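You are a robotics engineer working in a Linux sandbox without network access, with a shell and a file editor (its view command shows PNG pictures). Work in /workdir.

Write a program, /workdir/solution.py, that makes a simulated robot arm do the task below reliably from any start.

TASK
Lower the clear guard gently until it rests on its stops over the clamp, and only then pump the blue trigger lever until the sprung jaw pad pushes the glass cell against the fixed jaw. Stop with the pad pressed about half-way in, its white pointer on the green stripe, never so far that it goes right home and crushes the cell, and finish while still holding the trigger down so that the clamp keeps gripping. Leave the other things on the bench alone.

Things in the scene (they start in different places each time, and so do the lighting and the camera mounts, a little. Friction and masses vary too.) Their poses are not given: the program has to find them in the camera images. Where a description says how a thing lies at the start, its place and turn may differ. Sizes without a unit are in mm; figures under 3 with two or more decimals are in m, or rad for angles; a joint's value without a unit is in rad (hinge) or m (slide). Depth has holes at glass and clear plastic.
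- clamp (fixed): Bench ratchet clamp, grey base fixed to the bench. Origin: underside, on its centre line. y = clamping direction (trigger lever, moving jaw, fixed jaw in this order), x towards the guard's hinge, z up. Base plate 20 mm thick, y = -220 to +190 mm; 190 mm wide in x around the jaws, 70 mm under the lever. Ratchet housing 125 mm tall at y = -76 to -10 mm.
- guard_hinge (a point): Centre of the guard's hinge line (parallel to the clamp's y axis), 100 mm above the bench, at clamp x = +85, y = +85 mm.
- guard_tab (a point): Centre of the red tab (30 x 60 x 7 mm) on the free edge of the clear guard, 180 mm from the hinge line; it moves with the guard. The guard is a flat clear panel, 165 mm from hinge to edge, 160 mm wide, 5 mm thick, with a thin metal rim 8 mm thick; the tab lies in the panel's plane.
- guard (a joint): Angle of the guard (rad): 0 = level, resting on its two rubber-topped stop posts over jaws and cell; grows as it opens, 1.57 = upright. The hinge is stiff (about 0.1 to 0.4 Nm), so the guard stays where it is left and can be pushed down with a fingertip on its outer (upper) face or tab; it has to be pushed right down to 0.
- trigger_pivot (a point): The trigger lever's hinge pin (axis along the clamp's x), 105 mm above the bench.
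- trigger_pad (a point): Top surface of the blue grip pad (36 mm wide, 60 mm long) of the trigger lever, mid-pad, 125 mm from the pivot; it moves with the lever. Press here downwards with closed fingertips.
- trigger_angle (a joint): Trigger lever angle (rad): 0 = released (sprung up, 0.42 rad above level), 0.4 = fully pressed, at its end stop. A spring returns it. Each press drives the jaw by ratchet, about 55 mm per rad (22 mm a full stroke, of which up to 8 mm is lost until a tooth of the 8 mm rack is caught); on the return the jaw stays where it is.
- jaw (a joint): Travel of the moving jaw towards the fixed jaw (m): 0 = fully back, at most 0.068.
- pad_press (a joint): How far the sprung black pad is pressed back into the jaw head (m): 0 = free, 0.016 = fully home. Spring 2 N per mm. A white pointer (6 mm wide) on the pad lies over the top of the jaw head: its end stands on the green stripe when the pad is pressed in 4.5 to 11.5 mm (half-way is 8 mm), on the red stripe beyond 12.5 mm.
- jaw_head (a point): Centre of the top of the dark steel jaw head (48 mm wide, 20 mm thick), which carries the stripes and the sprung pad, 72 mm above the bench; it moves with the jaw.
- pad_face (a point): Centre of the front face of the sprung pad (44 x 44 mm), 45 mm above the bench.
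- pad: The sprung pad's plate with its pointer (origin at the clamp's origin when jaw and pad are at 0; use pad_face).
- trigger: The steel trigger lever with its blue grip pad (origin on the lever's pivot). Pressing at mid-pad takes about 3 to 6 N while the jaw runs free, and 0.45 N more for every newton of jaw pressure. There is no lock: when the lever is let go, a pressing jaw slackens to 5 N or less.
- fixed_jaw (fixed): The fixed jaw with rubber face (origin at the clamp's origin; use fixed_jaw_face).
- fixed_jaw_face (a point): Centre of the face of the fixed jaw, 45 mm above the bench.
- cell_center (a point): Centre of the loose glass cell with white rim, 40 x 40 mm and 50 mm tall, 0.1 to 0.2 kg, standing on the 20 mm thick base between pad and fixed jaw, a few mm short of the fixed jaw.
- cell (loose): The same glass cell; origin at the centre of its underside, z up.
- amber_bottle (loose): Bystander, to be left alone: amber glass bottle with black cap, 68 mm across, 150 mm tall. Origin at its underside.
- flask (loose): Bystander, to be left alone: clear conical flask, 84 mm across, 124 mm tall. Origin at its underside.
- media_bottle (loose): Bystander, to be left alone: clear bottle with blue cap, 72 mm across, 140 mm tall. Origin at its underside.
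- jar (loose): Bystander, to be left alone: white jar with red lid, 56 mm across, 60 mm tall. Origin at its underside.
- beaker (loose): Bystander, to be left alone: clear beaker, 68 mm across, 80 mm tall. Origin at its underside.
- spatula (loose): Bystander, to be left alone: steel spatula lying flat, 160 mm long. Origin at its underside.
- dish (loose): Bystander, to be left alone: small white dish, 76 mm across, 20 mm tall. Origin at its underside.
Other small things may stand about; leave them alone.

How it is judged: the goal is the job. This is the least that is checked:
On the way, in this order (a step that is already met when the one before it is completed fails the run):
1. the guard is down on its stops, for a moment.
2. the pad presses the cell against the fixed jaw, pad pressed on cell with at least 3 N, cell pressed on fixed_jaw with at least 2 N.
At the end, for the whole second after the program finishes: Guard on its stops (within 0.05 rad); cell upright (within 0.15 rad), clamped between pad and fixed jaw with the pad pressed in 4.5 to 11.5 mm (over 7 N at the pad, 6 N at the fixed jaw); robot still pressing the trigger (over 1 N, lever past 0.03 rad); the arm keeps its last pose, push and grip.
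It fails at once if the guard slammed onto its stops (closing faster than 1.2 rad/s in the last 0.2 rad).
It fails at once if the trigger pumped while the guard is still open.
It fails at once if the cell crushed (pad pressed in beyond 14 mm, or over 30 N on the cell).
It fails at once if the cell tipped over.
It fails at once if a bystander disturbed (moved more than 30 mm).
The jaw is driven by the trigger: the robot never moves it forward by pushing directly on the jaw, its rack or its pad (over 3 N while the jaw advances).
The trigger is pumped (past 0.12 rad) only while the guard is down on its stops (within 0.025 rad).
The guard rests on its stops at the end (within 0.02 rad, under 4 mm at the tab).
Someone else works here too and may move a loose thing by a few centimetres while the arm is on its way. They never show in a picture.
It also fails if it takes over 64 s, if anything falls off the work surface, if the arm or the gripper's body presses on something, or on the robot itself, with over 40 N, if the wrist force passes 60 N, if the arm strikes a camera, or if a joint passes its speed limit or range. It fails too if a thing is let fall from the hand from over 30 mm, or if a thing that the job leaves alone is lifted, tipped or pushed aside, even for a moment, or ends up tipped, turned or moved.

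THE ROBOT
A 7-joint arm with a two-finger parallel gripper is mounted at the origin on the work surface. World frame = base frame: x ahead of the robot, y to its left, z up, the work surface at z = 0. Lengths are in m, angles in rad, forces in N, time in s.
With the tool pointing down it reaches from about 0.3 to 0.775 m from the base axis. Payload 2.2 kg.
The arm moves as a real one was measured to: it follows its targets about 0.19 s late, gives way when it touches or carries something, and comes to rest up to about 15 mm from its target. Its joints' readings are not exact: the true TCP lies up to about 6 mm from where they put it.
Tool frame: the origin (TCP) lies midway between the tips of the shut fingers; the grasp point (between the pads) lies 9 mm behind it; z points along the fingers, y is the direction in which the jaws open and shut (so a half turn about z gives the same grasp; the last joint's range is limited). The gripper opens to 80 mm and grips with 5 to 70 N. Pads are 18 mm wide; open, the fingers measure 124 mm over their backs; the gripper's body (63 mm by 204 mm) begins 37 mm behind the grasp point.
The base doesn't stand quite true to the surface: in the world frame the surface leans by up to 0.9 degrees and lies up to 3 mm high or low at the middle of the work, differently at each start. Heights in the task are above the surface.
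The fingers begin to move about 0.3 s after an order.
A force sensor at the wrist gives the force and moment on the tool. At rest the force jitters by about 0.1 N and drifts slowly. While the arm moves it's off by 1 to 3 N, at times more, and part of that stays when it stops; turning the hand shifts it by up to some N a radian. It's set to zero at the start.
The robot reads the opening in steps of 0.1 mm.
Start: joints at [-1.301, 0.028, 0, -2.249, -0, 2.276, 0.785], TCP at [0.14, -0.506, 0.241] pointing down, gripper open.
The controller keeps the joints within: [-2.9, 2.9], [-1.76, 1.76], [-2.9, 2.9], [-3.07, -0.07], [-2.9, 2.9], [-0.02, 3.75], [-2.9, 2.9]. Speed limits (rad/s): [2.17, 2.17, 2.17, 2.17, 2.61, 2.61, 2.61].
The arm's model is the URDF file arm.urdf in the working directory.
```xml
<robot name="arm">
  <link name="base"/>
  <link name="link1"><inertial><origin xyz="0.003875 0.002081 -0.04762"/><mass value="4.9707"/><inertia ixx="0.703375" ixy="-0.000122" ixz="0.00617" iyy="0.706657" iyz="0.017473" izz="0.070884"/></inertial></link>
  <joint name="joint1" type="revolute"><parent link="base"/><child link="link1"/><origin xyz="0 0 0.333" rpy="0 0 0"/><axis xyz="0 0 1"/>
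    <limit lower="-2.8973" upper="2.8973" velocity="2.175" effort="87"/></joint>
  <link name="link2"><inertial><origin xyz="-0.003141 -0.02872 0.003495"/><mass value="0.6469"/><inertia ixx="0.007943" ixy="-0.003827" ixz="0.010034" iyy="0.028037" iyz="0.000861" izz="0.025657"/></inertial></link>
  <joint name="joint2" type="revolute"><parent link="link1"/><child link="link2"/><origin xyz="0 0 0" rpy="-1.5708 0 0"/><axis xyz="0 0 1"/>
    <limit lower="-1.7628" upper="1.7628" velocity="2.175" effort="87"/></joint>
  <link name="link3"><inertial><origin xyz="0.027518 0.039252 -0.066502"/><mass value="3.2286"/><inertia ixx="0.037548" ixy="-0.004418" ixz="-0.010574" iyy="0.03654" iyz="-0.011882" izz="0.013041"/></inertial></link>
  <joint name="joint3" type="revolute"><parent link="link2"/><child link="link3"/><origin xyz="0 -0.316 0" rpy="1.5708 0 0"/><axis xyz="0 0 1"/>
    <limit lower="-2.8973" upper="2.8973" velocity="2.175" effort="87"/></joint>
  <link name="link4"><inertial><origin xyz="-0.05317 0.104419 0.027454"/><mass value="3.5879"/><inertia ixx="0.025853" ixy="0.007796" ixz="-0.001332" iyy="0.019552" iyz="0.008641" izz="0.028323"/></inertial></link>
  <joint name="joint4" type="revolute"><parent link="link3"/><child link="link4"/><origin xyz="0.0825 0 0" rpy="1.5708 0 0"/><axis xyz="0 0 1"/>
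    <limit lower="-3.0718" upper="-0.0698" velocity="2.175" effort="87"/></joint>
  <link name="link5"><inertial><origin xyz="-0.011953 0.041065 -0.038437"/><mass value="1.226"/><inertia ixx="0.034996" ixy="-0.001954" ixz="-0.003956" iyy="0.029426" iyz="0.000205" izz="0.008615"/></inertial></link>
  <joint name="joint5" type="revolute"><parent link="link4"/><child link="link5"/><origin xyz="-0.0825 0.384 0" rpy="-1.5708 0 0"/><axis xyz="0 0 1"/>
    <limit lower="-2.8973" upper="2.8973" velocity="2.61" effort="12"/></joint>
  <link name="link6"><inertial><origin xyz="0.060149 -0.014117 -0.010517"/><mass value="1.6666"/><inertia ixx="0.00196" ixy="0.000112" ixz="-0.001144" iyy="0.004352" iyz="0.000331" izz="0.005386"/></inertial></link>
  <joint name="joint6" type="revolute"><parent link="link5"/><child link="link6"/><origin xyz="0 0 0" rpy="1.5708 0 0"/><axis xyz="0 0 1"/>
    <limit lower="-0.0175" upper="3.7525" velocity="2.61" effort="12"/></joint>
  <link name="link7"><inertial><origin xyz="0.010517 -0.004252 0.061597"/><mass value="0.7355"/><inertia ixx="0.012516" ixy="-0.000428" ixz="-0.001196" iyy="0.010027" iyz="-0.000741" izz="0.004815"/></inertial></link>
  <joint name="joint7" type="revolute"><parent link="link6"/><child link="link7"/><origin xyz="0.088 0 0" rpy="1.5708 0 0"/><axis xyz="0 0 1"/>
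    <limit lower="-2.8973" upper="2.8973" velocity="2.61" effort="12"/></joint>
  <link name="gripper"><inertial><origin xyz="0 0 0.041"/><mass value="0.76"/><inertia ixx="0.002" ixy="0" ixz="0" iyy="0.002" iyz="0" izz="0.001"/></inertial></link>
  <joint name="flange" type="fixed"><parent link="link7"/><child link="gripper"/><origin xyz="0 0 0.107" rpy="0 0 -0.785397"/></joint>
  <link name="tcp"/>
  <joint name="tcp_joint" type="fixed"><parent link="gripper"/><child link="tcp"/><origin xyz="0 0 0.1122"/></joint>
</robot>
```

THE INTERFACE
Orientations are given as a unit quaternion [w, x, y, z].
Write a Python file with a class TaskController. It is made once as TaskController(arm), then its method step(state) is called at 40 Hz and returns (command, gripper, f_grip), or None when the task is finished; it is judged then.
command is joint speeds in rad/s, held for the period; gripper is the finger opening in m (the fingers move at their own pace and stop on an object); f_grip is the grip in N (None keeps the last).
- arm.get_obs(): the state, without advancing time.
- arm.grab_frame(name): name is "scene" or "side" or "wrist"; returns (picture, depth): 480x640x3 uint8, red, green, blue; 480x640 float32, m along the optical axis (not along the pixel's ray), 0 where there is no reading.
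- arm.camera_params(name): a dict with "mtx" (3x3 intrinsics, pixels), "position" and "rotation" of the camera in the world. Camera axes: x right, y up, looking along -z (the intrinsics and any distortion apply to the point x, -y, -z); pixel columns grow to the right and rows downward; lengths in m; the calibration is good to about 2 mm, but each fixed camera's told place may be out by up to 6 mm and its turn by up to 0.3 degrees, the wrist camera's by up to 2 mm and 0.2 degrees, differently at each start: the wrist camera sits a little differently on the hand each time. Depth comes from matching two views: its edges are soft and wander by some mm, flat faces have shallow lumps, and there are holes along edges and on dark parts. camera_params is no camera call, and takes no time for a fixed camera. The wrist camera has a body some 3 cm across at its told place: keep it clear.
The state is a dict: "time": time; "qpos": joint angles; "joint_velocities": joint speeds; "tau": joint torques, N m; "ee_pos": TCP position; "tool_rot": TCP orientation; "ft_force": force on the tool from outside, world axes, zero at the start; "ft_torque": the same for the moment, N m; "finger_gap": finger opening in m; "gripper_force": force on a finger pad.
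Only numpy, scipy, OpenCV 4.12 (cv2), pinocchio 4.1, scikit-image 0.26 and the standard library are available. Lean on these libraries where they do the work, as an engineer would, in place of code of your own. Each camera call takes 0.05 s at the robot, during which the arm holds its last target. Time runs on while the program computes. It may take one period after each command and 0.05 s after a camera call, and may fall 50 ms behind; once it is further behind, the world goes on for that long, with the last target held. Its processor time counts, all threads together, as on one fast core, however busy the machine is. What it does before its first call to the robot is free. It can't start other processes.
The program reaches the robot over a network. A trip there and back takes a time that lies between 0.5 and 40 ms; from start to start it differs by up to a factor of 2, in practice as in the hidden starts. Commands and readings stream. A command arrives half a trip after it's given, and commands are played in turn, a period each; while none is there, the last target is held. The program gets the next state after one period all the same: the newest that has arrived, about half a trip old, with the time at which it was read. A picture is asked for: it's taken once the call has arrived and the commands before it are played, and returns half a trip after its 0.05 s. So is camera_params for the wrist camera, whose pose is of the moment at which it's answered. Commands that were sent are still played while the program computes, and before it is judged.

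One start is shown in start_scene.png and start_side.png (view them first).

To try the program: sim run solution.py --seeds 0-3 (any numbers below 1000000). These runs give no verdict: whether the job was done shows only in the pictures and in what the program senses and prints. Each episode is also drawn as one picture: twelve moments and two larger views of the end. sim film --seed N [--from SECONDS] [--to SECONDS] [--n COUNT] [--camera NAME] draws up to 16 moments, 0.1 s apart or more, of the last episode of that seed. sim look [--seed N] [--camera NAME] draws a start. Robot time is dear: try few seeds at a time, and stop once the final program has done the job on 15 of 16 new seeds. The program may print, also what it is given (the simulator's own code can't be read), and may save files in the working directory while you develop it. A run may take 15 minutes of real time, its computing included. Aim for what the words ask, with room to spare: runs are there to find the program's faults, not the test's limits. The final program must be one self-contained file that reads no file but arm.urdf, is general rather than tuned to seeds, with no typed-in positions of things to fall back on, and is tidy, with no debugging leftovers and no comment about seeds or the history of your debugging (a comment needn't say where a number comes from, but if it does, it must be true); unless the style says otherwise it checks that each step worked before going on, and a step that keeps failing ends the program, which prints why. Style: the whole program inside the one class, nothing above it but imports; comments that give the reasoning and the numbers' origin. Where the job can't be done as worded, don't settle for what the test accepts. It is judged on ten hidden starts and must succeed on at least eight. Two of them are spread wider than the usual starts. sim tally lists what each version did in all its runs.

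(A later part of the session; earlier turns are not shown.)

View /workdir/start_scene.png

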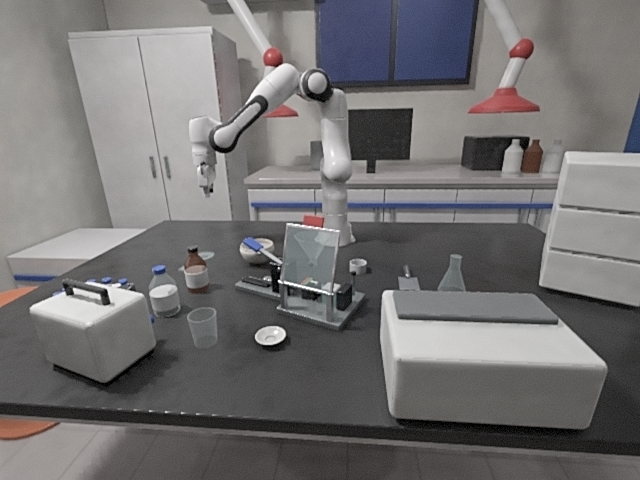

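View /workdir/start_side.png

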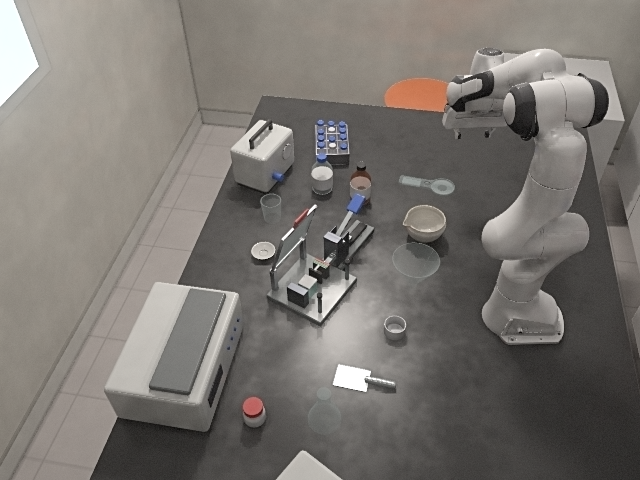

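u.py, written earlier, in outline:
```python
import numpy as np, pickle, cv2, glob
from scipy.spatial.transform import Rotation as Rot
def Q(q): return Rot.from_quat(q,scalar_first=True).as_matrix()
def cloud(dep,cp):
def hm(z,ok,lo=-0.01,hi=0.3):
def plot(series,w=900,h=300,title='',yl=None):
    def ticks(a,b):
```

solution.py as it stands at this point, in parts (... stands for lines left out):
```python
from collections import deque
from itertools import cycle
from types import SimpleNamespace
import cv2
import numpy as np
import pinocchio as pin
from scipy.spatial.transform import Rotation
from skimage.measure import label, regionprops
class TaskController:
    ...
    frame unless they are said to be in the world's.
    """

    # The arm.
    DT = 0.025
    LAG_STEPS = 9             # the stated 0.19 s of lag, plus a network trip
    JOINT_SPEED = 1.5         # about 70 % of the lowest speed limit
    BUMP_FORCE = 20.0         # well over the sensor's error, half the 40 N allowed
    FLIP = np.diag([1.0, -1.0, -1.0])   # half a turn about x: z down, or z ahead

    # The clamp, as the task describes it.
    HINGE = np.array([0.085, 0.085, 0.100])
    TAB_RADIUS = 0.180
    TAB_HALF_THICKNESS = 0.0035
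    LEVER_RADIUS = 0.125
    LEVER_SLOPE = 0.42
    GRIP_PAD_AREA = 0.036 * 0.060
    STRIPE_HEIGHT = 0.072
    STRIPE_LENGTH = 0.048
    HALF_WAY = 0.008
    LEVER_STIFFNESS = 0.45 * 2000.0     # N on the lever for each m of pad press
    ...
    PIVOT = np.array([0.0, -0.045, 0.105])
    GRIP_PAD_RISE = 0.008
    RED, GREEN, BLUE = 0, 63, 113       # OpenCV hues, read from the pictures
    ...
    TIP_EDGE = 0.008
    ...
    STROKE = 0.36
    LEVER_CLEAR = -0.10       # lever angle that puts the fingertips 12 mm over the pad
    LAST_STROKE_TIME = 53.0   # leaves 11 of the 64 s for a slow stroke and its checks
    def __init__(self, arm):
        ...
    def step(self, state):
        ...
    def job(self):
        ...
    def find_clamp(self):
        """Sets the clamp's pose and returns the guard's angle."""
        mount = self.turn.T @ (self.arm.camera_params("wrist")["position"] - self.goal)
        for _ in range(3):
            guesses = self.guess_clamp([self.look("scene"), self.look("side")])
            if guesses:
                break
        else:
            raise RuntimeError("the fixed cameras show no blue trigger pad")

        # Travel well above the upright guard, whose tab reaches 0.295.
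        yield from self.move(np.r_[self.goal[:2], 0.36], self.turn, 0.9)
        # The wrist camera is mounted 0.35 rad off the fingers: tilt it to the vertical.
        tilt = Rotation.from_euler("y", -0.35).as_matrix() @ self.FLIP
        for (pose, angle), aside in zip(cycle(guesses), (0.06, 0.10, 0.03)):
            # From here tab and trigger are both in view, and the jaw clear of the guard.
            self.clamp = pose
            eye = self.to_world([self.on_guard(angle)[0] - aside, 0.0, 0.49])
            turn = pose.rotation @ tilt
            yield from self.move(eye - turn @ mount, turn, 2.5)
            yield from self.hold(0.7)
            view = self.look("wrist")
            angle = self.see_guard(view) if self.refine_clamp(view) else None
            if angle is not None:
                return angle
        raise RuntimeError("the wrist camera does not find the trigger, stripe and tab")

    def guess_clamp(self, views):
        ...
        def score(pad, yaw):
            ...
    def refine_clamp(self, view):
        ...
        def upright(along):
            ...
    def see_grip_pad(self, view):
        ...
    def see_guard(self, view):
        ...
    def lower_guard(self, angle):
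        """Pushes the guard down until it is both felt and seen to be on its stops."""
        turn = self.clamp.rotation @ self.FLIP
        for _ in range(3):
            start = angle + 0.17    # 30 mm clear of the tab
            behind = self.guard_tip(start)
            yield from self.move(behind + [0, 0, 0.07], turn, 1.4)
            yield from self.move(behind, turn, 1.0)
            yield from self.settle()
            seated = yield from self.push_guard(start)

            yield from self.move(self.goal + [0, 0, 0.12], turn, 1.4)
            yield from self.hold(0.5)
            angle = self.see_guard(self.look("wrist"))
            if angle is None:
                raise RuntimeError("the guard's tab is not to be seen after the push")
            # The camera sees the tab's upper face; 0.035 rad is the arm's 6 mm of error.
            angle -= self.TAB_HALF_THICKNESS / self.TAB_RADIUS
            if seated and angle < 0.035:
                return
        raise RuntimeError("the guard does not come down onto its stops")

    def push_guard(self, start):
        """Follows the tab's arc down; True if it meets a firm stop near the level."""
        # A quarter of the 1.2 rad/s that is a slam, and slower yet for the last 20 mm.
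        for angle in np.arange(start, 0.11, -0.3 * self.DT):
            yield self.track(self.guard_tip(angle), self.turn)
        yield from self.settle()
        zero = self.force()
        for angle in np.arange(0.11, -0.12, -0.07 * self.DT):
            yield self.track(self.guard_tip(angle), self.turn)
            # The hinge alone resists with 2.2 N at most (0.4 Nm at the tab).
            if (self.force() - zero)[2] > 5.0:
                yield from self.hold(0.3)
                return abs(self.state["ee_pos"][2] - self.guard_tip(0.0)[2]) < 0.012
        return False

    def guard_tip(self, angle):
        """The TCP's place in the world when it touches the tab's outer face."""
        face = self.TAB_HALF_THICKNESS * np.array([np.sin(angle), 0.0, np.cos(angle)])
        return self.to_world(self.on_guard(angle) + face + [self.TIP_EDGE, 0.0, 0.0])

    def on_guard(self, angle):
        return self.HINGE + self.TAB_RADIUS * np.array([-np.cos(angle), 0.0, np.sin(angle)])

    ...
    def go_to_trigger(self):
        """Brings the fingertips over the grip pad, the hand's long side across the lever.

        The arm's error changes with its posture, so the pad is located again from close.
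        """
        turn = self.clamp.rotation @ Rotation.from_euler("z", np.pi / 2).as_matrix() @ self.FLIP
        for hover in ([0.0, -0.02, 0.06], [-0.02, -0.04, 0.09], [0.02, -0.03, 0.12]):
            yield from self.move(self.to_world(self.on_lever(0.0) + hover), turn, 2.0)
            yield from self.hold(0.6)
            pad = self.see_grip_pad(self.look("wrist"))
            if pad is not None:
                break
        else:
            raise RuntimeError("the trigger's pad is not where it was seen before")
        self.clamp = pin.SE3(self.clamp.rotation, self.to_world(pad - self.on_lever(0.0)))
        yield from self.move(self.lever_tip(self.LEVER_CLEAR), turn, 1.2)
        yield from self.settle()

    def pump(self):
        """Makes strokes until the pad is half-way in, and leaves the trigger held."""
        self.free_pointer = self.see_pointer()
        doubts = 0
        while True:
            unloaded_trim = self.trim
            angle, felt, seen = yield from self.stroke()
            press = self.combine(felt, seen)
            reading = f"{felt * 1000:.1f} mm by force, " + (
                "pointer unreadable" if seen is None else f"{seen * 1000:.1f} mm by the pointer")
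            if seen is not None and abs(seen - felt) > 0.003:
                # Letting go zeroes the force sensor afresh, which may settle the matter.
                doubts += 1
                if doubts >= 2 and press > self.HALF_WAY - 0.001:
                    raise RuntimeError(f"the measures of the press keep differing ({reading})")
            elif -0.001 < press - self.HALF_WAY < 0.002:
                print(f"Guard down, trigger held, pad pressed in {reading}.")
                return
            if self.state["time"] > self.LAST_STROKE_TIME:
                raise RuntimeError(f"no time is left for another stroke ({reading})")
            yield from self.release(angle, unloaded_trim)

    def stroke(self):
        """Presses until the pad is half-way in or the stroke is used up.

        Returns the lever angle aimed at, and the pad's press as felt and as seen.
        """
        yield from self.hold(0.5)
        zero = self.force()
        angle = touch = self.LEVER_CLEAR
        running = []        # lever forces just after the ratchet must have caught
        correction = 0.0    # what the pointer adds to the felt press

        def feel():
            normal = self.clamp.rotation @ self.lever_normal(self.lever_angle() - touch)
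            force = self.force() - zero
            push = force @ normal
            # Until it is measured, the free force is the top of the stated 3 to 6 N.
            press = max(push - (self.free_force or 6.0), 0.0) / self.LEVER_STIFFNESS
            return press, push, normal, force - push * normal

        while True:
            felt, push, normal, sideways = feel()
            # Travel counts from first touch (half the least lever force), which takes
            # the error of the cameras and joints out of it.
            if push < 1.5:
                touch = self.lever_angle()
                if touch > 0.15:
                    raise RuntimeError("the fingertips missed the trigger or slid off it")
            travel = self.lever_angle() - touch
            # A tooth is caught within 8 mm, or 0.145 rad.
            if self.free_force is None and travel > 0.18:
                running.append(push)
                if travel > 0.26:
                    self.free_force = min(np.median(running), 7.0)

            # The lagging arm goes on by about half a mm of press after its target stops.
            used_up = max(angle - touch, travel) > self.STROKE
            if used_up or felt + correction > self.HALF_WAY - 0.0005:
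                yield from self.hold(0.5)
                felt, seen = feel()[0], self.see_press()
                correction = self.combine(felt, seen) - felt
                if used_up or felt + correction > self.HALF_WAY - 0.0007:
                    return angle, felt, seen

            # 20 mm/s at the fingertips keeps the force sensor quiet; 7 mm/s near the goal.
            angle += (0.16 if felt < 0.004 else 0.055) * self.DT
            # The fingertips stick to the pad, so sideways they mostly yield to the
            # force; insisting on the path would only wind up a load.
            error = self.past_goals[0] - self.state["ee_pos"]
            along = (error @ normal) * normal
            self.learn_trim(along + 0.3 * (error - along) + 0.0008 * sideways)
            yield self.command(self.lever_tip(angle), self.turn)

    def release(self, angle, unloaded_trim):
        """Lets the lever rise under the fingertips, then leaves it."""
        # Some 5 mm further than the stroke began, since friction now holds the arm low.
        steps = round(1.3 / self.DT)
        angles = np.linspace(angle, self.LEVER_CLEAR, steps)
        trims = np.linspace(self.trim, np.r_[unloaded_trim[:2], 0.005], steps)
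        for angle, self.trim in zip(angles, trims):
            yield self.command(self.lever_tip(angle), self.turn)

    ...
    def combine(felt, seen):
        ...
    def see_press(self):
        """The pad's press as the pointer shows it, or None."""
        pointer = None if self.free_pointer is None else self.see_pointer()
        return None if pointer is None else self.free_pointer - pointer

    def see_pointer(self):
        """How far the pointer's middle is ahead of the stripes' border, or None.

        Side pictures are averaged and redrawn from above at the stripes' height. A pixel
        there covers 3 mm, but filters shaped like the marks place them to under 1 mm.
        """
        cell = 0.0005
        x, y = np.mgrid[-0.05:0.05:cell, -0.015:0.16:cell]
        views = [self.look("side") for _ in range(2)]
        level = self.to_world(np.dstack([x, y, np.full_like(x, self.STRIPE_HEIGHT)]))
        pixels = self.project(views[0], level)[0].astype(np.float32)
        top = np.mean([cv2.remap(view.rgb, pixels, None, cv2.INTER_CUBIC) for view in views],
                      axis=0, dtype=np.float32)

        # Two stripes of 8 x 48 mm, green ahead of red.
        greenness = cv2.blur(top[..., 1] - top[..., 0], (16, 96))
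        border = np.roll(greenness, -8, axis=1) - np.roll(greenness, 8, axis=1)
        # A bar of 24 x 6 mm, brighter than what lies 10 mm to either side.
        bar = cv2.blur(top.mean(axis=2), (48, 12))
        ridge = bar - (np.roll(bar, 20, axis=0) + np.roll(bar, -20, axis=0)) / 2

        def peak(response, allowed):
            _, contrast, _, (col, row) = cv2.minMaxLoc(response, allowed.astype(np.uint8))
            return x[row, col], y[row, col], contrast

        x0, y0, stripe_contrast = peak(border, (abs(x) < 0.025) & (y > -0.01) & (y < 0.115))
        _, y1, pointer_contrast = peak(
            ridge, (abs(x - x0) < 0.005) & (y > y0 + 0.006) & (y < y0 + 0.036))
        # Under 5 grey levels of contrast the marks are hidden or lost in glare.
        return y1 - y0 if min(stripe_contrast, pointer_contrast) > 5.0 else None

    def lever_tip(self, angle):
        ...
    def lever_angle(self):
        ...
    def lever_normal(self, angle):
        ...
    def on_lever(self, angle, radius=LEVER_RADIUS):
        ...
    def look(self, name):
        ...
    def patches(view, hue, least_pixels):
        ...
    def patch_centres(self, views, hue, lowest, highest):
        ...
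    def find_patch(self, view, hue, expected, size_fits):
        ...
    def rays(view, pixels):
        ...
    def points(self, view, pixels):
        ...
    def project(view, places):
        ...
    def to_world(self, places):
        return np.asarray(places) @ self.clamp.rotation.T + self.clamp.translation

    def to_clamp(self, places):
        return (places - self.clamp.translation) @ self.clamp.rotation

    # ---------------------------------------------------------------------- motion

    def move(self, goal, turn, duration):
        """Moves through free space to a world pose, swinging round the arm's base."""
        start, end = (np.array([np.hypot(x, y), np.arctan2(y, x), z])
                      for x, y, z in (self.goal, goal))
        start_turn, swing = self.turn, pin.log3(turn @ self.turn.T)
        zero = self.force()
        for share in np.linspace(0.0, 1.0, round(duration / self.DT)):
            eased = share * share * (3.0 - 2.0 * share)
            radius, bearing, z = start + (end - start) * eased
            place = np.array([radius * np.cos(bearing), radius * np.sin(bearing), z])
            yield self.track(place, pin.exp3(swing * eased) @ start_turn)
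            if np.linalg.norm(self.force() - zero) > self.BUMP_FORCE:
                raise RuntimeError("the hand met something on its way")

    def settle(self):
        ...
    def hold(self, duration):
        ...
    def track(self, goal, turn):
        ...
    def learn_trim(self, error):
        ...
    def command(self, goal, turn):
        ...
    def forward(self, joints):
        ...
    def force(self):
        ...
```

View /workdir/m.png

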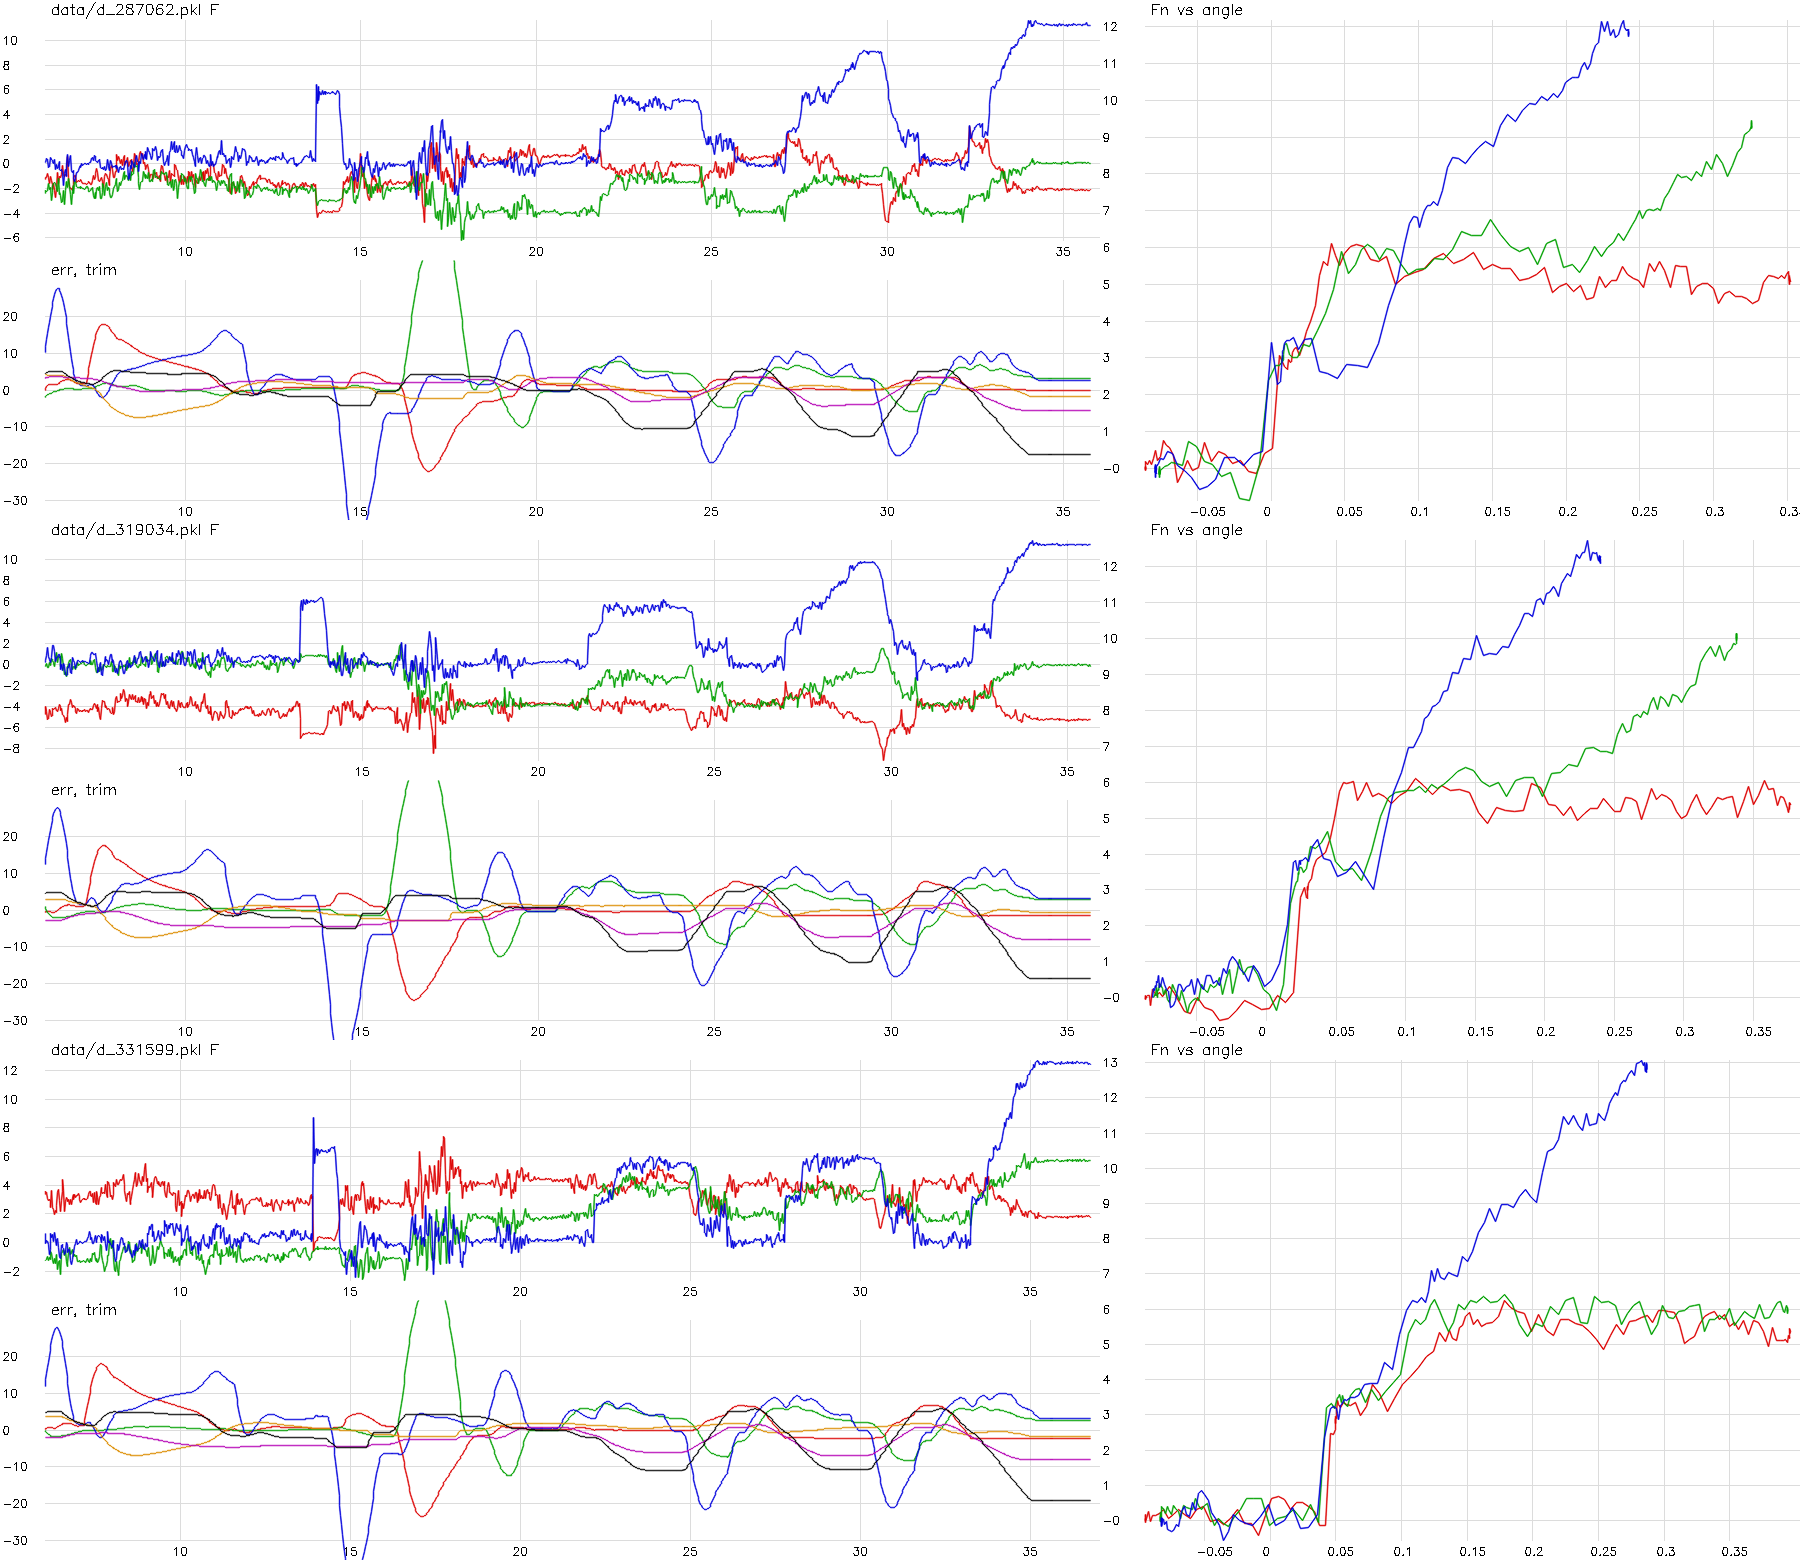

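```bash
cd /workdir; python3 - <<'E'
s=open('solution.py').read()
def rep(a,b):
    global s
    assert s.count(a)==1,a
    s=s.replace(a,b)
rep("""    BUMP_FORCE = 20.0         # well over the sensor's error, half the 40 N allowed
""","""    FORCE_LIMIT = 30.0        # twice what the job needs, and under the 40 N allowed
""")
rep("""        try:
            speeds =""","""        try:
            if np.linalg.norm(self.force()) > self.FORCE_LIMIT:
                raise RuntimeError("the hand met something that does not give way")
            speeds =""")
rep("""        zero = self.force()
        for share in""","""        for share in""")
rep("""            if np.linalg.norm(self.force() - zero) > self.BUMP_FORCE:
                raise RuntimeError("the hand met something on its way")
""","")
rep("""            # The lagging arm goes on by about half a mm of press after its target stops.
            used_up = max(angle - touch, travel) > self.STROKE
""","""            # 20 mm/s at the fingertips keeps the force sensor quiet; 7 mm/s near the goal.
            rate = 0.16 if felt < 0.004 else 0.055
            # The lagging arm goes on after its target stops: when slow, by 0.5 mm of press.
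            used_up = travel + rate * self.LAG_STEPS * self.DT > self.STROKE
""")
rep("""            # 20 mm/s at the fingertips keeps the force sensor quiet; 7 mm/s near the goal.
            angle += (0.16 if felt < 0.004 else 0.055) * self.DT
""","")
rep("""0.0008 * sideways)
""","""0.0008 * sideways)
            angle += rate * self.DT
""")
rep("""        yield from self.hold(0.5)
        zero = self.force()
        angle = touch""","""        yield from self.hold(0.2)
        zero = self.force()
        angle = touch""")
rep("""        # Some 5 mm further than the stroke began, since friction now holds the arm low.
""","""        # The trim is ramped, since it would hunt if learnt through this quick reversal.
        # It ends 5 mm high, about as much as friction holds a rising arm back.
""")
rep("""        for angle, self.trim in zip(angles, trims):
            yield self.command(self.lever_tip(angle), self.turn)
""","""        for rising, trim in zip(angles, trims):
            self.trim = trim
            yield self.command(self.lever_tip(rising), self.turn)
        yield from self.hold(0.35)
        # The force sensor is zeroed next, so the fingertips must be clear of the pad.
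        if self.lever_angle() > self.LEVER_CLEAR / 2:
            yield from self.settle()
""")
rep("""            # A tooth is caught within 8 mm, or 0.145 rad.
""","""            # A tooth is caught within 8 mm, or 0.145 rad. More than 7 N after that is
            # no free running: the pad has met the cell already.
""")
rep('f"no time is left for another stroke ({reading})"','f"time is up before the pad is half-way in ({reading})"')
rep("cell = 0.0005\n        x, y = np.mgrid[-0.05:0.05:cell, -0.015:0.16:cell]","pitch = 0.0005    # of the redrawn picture: the filters' sizes are in half mm\n        x, y = np.mgrid[-0.05:0.05:pitch, -0.015:0.16:pitch]")
rep("""redrawn from above at the stripes' height. A pixel
        there covers 3 mm, but""","""redrawn from above at the stripes' height. Their
        pixels cover 3 mm, but""")
open('solution.py','w').write(s)
E
sed -i 's/i+19/i+7/' devtail.py; sed -i 's/i\[19:-20\]/i[7:-20]/' an.py
cat > kin.py <<'E'
from u import *
import itertools, pinocchio as pin
from solution import TaskController as B
q0=np.array([-1.301,.028,0,-2.249,0,2.276,.785])
class A:
    def camera_params(s,n): return dict(position=np.array([0.13835,-0.58318,0.33208]))
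class T(B):
    def look(s,n): return None
    def guess_clamp(s,v): return [(s.true,s.g)]
    def refine_clamp(s,v): return True
    def see_guard(s,v): g,s.g=s.g,0.02; return g
    def see_grip_pad(s,v): return s.on_lever(0)
    def push_guard(s,a):
        yield from super().push_guard(a); return True
    def pump(s): yield from s.move(s.lever_tip(.4),s.turn,1)
bad=0;n=0
for x,y,yaw,g in itertools.product((.42,.55,.66),(-.18,0,.23),(-.85,0,.85),(.95,1.6)):
    c=T(A());c.true=pin.SE3(Rot.from_euler('z',yaw).as_matrix(),np.array([x,y,0]));c.g=g
    qs=[q0]*8;t=0;e=0;vm=0
    while 1:
        r=c.step(dict(time=t,qpos=qs[-8],ee_pos=c.forward(qs[-8])[0],ft_force=np.zeros(3)));t+=.025
        if r is None:break
        qs.append(qs[-1]+r[0]*.025);vm=max(vm,abs(r[0]).max());ee=np.linalg.norm(c.forward(qs[-1])[0]-c.goal-c.trim)
        if ee>e:e,te=ee,t
    qs=np.array(qs);m=np.minimum(qs-c.model.lowerPositionLimit,c.model.upperPositionLimit-qs).min(0);n+=1
    if e>.003 or m.min()<.1: bad+=1;print(x,y,yaw,g,'err %.3f at %.1f vmax %.2f margin %.2f j%d'%(e,te,vm,m.min(),m.argmin()+1))
print(bad,n)
E
python3 kin.py
cat > an4.py <<'E'
from u import *
T=[]
for f in sorted(glob.glob('data/d_*')):
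    log,pics,H=pickle.load(open(f,'rb'))
    w=[cv2.resize(p[2][0][...,::-1],(240,180),interpolation=cv2.INTER_AREA) for p in pics if p[0]=='wrist']
    p=[p for p in pics if p[0]=='side'][-1]
    o=cv2.normalize(ortho(p[2][0],p[3],H,y0=.05,y1=.13,s=.08/240,xw=.03)[:180,:240],None,0,255,cv2.NORM_MINMAX)
    t=np.hstack([w[0],w[-3],w[-1],o]);cv2.putText(t,f[7:13],(3,14),0,.5,(0,255,255));T.append(t)
if len(T)%2:T.append(T[0]*0)
cv2.imwrite('m.png',np.vstack([np.hstack(T[i:i+2]) for i in range(0,len(T),2)]))
E
python3 an4.py
```

View /workdir/m.png

```text
0.42 -0.18 -0.85 0.95 err 0.008 at 17.3 vmax 1.50 margin 0.37 j4
0.42 -0.18 -0.85 1.6 err 0.008 at 19.4 vmax 1.50 margin 0.39 j4
0.42 0 -0.85 0.95 err 0.004 at 17.2 vmax 1.50 margin 0.09 j4
0.42 0 -0.85 1.6 err 0.004 at 19.3 vmax 1.50 margin 0.09 j4
0.42 0 0 0.95 err 0.009 at 17.3 vmax 1.50 margin 0.17 j4
0.42 0 0 1.6 err 0.009 at 19.5 vmax 1.50 margin 0.17 j4
Stopped at 13.3 s: the arm stays 31 mm from its goal.
0.42 0 0.85 0.95 err 0.078 at 11.5 vmax 0.85 margin 0.05 j4
Stopped at 15.5 s: the arm stays 31 mm from its goal.
0.42 0 0.85 1.6 err 0.077 at 13.7 vmax 0.73 margin 0.05 j4
0.42 0.23 0 0.95 err 0.007 at 17.3 vmax 1.50 margin 0.42 j4
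0.42 0.23 0 1.6 err 0.007 at 19.4 vmax 1.50 margin 0.42 j4
0.55 -0.18 -0.85 0.95 err 0.003 at 17.2 vmax 1.50 margin 0.71 j4
0.55 -0.18 -0.85 1.6 err 0.003 at 19.4 vmax 1.50 margin 0.73 j4
Stopped at 9.5 s: the arm stays 201 mm from its goal.
0.66 -0.18 -0.85 1.6 err 0.255 at 9.5 vmax 1.50 margin 0.70 j4
Stopped at 9.5 s: the arm stays 53 mm from its goal.
0.66 -0.18 0 1.6 err 0.119 at 6.0 vmax 1.50 margin 0.66 j4
Stopped at 22.8 s: the arm stays 92 mm from its goal.
0.66 -0.18 0.85 0.95 err 0.168 at 18.7 vmax 1.50 margin 0.66 j4
Stopped at 24.9 s: the arm stays 92 mm from its goal.
0.66 -0.18 0.85 1.6 err 0.168 at 20.9 vmax 1.50 margin 0.66 j4
Stopped at 9.5 s: the arm stays 116 mm from its goal.
0.66 0 -0.85 1.6 err 0.164 at 8.3 vmax 1.50 margin 0.66 j4
Stopped at 9.5 s: the arm stays 74 mm from its goal.
0.66 0 0 1.6 err 0.122 at 7.8 vmax 1.50 margin 0.68 j4
0.66 0.23 -0.85 0.95 err 0.014 at 5.9 vmax 1.50 margin 0.40 j4
Stopped at 9.5 s: the arm stays 171 mm from its goal.
0.66 0.23 -0.85 1.6 err 0.229 at 6.0 vmax 1.50 margin 0.59 j4
Stopped at 9.5 s: the arm stays 166 mm from its goal.
0.66 0.23 0 1.6 err 0.250 at 6.6 vmax 1.50 margin 0.75 j4
Stopped at 9.5 s: the arm stays 45 mm from its goal.
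0.66 0.23 0.85 1.6 err 0.114 at 8.3 vmax 1.50 margin 0.57 j4
22 54
```

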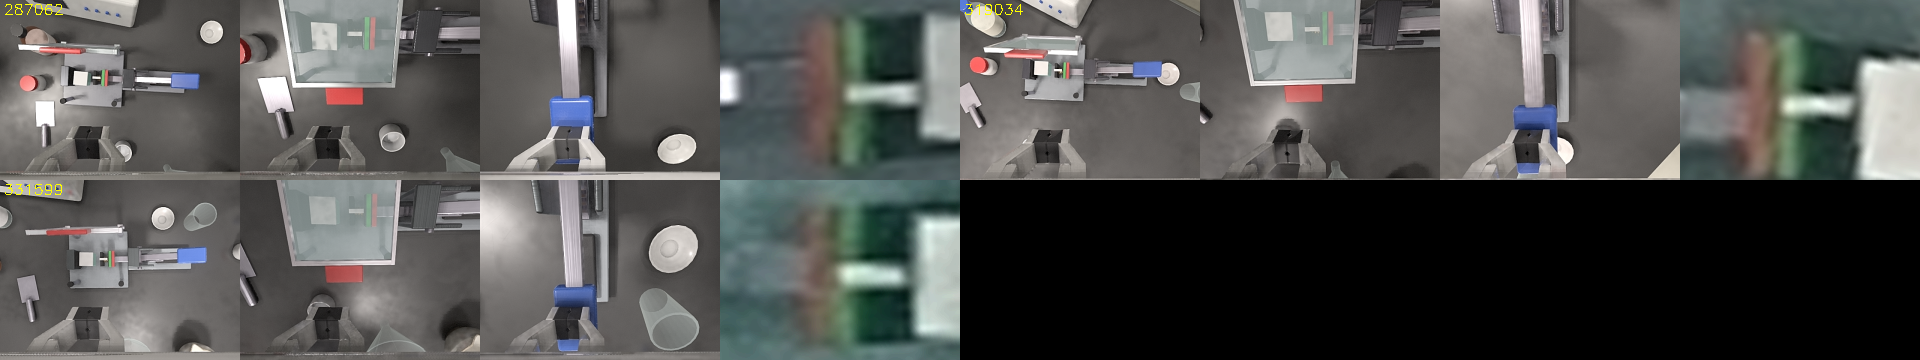

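```bash
cd /workdir; python3 - <<'E'
s=open('solution.py').read()
def rep(a,b):
    global s
    assert s.count(a)==1,a
    s=s.replace(a,b)
rep("""        turn = self.clamp.rotation @ self.FLIP
        for _ in range(3):""","""        for _ in range(3):""")
rep("behind = self.guard_tip(start)","behind, turn = self.guard_pose(start)")
rep("self.move(behind + [0, 0, 0.07], turn, 1.4)","self.move(behind + [0, 0, 0.07], turn, 1.7)")
rep("self.move(self.goal + [0, 0, 0.12], turn, 1.4)","self.move(self.goal + [0, 0, 0.12], self.turn, 1.4)")
s=s.replace("self.track(self.guard_tip(angle), self.turn)","self.track(*self.guard_pose(angle))")
rep("""                return abs(self.state["ee_pos"][2] - self.guard_tip(0.0)[2]) < 0.012""","""                level, _ = self.guard_pose(0.0)
                return abs(self.state["ee_pos"][2] - level[2]) < 0.012""")
rep('''    def guard_tip(self, angle):
        """The TCP's place in the world when it touches the tab's outer face."""
''','''    def guard_pose(self, angle):
        """The TCP's pose in the world when it touches the tab's outer face."""
''')
rep("""        return self.to_world(self.on_guard(angle) + face + [self.TIP_EDGE, 0.0, 0.0])
""","""        place = self.to_world(self.on_guard(angle) + face + [self.TIP_EDGE, 0.0, 0.0])
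        # Pointing down the arm reaches 0.775 only, so far out the fingers point outwards.
        # At 0.4 rad the gripper's body still clears the top of an upright tab by 15 mm.
        lean = np.interp(np.hypot(*place[:2]), [0.65, 0.80], [0.0, 0.4])
        return place, self.hand_turn("y", -lean)
""")
rep("""        # The wrist camera is mounted 0.35 rad off the fingers: tilt it to the vertical.
        tilt = Rotation.from_euler("y", -0.35).as_matrix() @ self.FLIP
""","")
rep("""            # From here tab and trigger are both in view, and the jaw clear of the guard.
            self.clamp = pose
""","""            self.clamp = pose
            # From here tab and trigger are both in view, and the jaw clear of the guard.
""")
rep("""            turn = pose.rotation @ tilt
""","""            # The camera is mounted 0.35 rad off the fingers: this makes it look down.
            turn = self.hand_turn("y", -0.35)
""")
rep("""self.clamp.rotation @ Rotation.from_euler("z", np.pi / 2).as_matrix() @ self.FLIP""","""self.hand_turn("z", np.pi / 2)""")
rep("hover), turn, 2.0)","hover), turn, 2.4)")
rep('''    def move(self, goal''','''    def hand_turn(self, axis, angle):
        """The hand pointing down, then turned about one of the clamp's axes."""
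        return self.clamp.rotation @ Rotation.from_euler(axis, angle).as_matrix() @ self.FLIP

    def move(self, goal''')
open('solution.py','w').write(s)
E
sed -i 's/(.42,.55,.66),(-.18,0,.23),(-.85,0,.85),(.95,1.6)/(.45,.55,.65),(-.16,0,.21),(-.8,0,.8),(.95,1.57)/' kin.py; python3 kin.py
rm data/d_*; cat solution.py devtail.py > dev.py; sim run dev.py --seeds 0; sim run dev.py --seeds 7-9
```

```text
Stopped at 23.5 s: the arm stays 20 mm from its goal.
0.65 -0.16 0.8 0.95 err 0.122 at 19.6 vmax 1.50 margin 0.57 j4
Stopped at 25.5 s: the arm stays 20 mm from its goal.
0.65 -0.16 0.8 1.57 err 0.122 at 21.6 vmax 1.50 margin 0.57 j4
2 54
seed 0: ran (44.57 s, 0.15 s of it while the program computed)
  peaks (forces smoothed over 0.04 s; joint_speed as a share of its limit): {'wrist_N': 13.33, 'joint_speed': 0.48}
  printed:
    t 4.3 clamp [ 0.59  -0.087  0.006] yaw -0.06 guard 1.426
    seated True [-0.0863  0.0852  0.1039]
    t 16.9 clamp [ 0.59  -0.087  0.006] yaw -0.06 guard 0.025
    t 25.4 stroke a 0.374 felt 0.0 seen 0.0 free 5.77 F [-0.4  2.3  5.2]
    t 30.9 stroke a 0.379 felt 0.0 seen 0.0 free 5.77 F [-0.6  1.6  5.7]
    t 36.3 stroke a 0.377 felt 0.0 seen 0.5 free 5.77 F [-0.6  1.9  5.8]
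    t 41.8 stroke a 0.278 felt 8.2 seen 9.0 free 5.77 F [-2.2  4.2 12.6]
    Guard down, trigger held, pad pressed in 8.2 mm by force, 9.0 mm by the pointer.
    1 s later: seen 0.009000000000000008 F [-2.   4.4 12.6] tcp [-0.0013 -0.1579  0.1304]
    key 304437
seed 0 drawn, picture: /workdir/pics/film_15_0.png
1 run
seed 7: ran (44.46 s, 0.14 s of it while the program computed)
  peaks (forces smoothed over 0.04 s; joint_speed as a share of its limit): {'wrist_N': 12.62, 'joint_speed': 0.5}
  printed:
    t 4.3 clamp [ 0.601 -0.039  0.005] yaw -0.36 guard 1.216
    seated True [-0.0867  0.0853  0.1044]
    t 16.5 clamp [ 0.601 -0.039  0.005] yaw -0.36 guard 0.025
    t 25.0 stroke a 0.383 felt 0.1 seen -0.5 free 5.31 F [-0.8  2.   5.3]
    t 30.5 stroke a 0.382 felt 0.5 seen 0.5 free 5.31 F [-1.3  1.6  5.7]
    t 36.5 stroke a 0.385 felt 6.9 seen 6.5 free 5.31 F [-2.2  1.9 11.4]
    t 41.7 stroke a 0.260 felt 7.9 seen 7.0 free 5.31 F [-2.7  3.5 11.9]
    Guard down, trigger held, pad pressed in 7.9 mm by force, 7.0 mm by the pointer.
    1 s later: seen 0.006999999999999999 F [-1.5  4.2 11.9] tcp [-0.0016 -0.1579  0.1326]
    key 275846
seed 8: ran (44.33 s, 0.16 s of it while the program computed)
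  peaks (forces smoothed over 0.04 s; joint_speed as a share of its limit): {'wrist_N': 13.24, 'joint_speed': 0.5}
  printed:
    t 4.3 clamp [0.578 0.125 0.005] yaw -0.00 guard 1.178
    seated True [-0.0865  0.0856  0.1027]
    t 16.2 clamp [0.578 0.125 0.005] yaw -0.00 guard 0.019
    t 24.9 stroke a 0.399 felt 0.0 seen -0.0 free 5.68 F [-0.9  1.9  5.5]
    t 30.4 stroke a 0.398 felt 0.1 seen -0.0 free 5.68 F [-1.3  1.   5.7]
    t 36.0 stroke a 0.401 felt 0.2 seen -0.0 free 5.68 F [-1.2  1.2  5.9]
    t 41.6 stroke a 0.291 felt 7.9 seen 8.5 free 5.68 F [-2.6  3.  12.5]
    Guard down, trigger held, pad pressed in 7.9 mm by force, 8.5 mm by the pointer.
    1 s later: seen 0.008499999999999987 F [-2.6  3.2 12.4] tcp [-0.0019 -0.1594  0.1289]
    key 326020
seed 9: ran (38.25 s, 0.17 s of it while the program computed)
  peaks (forces smoothed over 0.04 s; joint_speed as a share of its limit): {'wrist_N': 12.83, 'joint_speed': 0.49}
  printed:
    t 4.3 clamp [0.501 0.057 0.004] yaw 0.38 guard 1.111
    seated True [-0.0866  0.0852  0.1027]
    t 16.0 clamp [0.501 0.057 0.004] yaw 0.38 guard 0.02
    t 24.5 stroke a 0.381 felt 0.0 seen -0.5 free 5.39 F [-0.1  2.4  5.1]
    t 29.9 stroke a 0.382 felt 0.3 seen 0.5 free 5.39 F [-0.7  2.2  5.6]
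    t 35.5 stroke a 0.280 felt 7.9 seen 8.5 free 5.39 F [-2.1  4.6 11.9]
    Guard down, trigger held, pad pressed in 7.9 mm by force, 8.5 mm by the pointer.
    1 s later: seen 0.008500000000000008 F [-3.6  3.7 11.9] tcp [-0.0016 -0.157   0.13  ]
    key 331187
seed 7 drawn, picture: /workdir/pics/film_18_7.png
seed 8 drawn, picture: /workdir/pics/film_18_8.png
seed 9 drawn, picture: /workdir/pics/film_18_9.png
3 run
```

```bash
cd /workdir; sim film --seed 0 --from 6.5 --to 16 --n 16 --camera side | tee f.txt; cp $(grep -o '/workdir/pics/[^ ]*png' f.txt | tail -1) m.png
cat > stress.py <<'E'
from u import *
import pinocchio as pin
from solution import TaskController as B
class A:
    def grab_frame(s,n): im,d=s.p[2]; return np.clip(im*s.g+s.o,0,255).astype(np.uint8),d
    def camera_params(s,n): return s.p[3]
a=A()
for f in sorted(glob.glob('data/d_*')):
    log,pics,H=pickle.load(open(f,'rb'));out=[]
    for g,o in ((1,0),(.5,0),(1.4,0),((1.15,1,.85),0),((.85,1,1.15),0),(.75,50)):
        a.g,a.o=np.array(g,float),o;c=B(a)
        def L(p): a.p=p;return c.look(p[0])
        G=c.guess_clamp([L(pics[0]),L(pics[1])]);c.clamp=G[0][0];e0=np.linalg.norm((c.clamp.translation-H[:3,3])[:2])
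        W=[p for p in pics if p[0]=='wrist'];ok=c.refine_clamp(L(W[0]));g0=c.see_guard(L(W[0]));g1=c.see_guard(L(W[-3]));pad=c.see_grip_pad(L(W[-2]))
        S=[p for p in pics if p[0]=='side'];a.p=S[1];c.free_pointer=c.see_pointer();a.p=S[-1];pr=c.see_press()
        out.append('%2.0f %s %s %s %s %s'%(e0*1e3,'ok' if ok else 'FAIL',g0 and '%.2f'%g0,g1 and '%.2f'%g1,'ok' if pad is not None else 'FAIL',pr and '%.1f'%(pr*1e3)))
    print(f[7:13],' | '.join(out))
E
python3 stress.py
```

View /workdir/m.png

```text
picture: /workdir/pics/part_0_0.png
275846  4 ok 1.22 0.03 ok 8.0 |  4 ok 1.22 0.03 ok 7.5 |  4 ok 1.21 0.03 ok 8.5 |  2 FAIL 1.25 0.03 ok 7.5 |  6 FAIL 1.28 0.03 FAIL None |  2 ok 1.21 0.02 ok 7.5
304437 10 ok 1.43 0.02 ok 8.5 |  9 ok 1.43 0.02 ok 8.5 | 10 ok 1.43 0.02 ok 8.0 |  6 FAIL 1.38 0.02 ok 8.5 | 944 FAIL None None FAIL None |  4 ok 1.44 0.03 ok 9.0
326020  7 ok 1.18 0.02 ok 8.5 |  7 ok 1.18 0.02 ok 7.5 |  7 ok 1.18 0.02 ok 8.0 | 20 FAIL 1.10 0.02 ok 8.5 | 12 FAIL 1.22 0.02 FAIL 8.5 |  3 ok 1.19 0.02 ok 7.5
331187 16 ok 1.11 0.02 ok 9.0 | 13 ok 1.11 0.02 ok 9.0 | 16 ok 1.11 0.02 ok 8.0 | 13 FAIL 1.08 0.02 FAIL 9.0 | 28 FAIL 0.96 0.02 FAIL None | 15 FAIL 1.06 0.02 ok 9.5
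```

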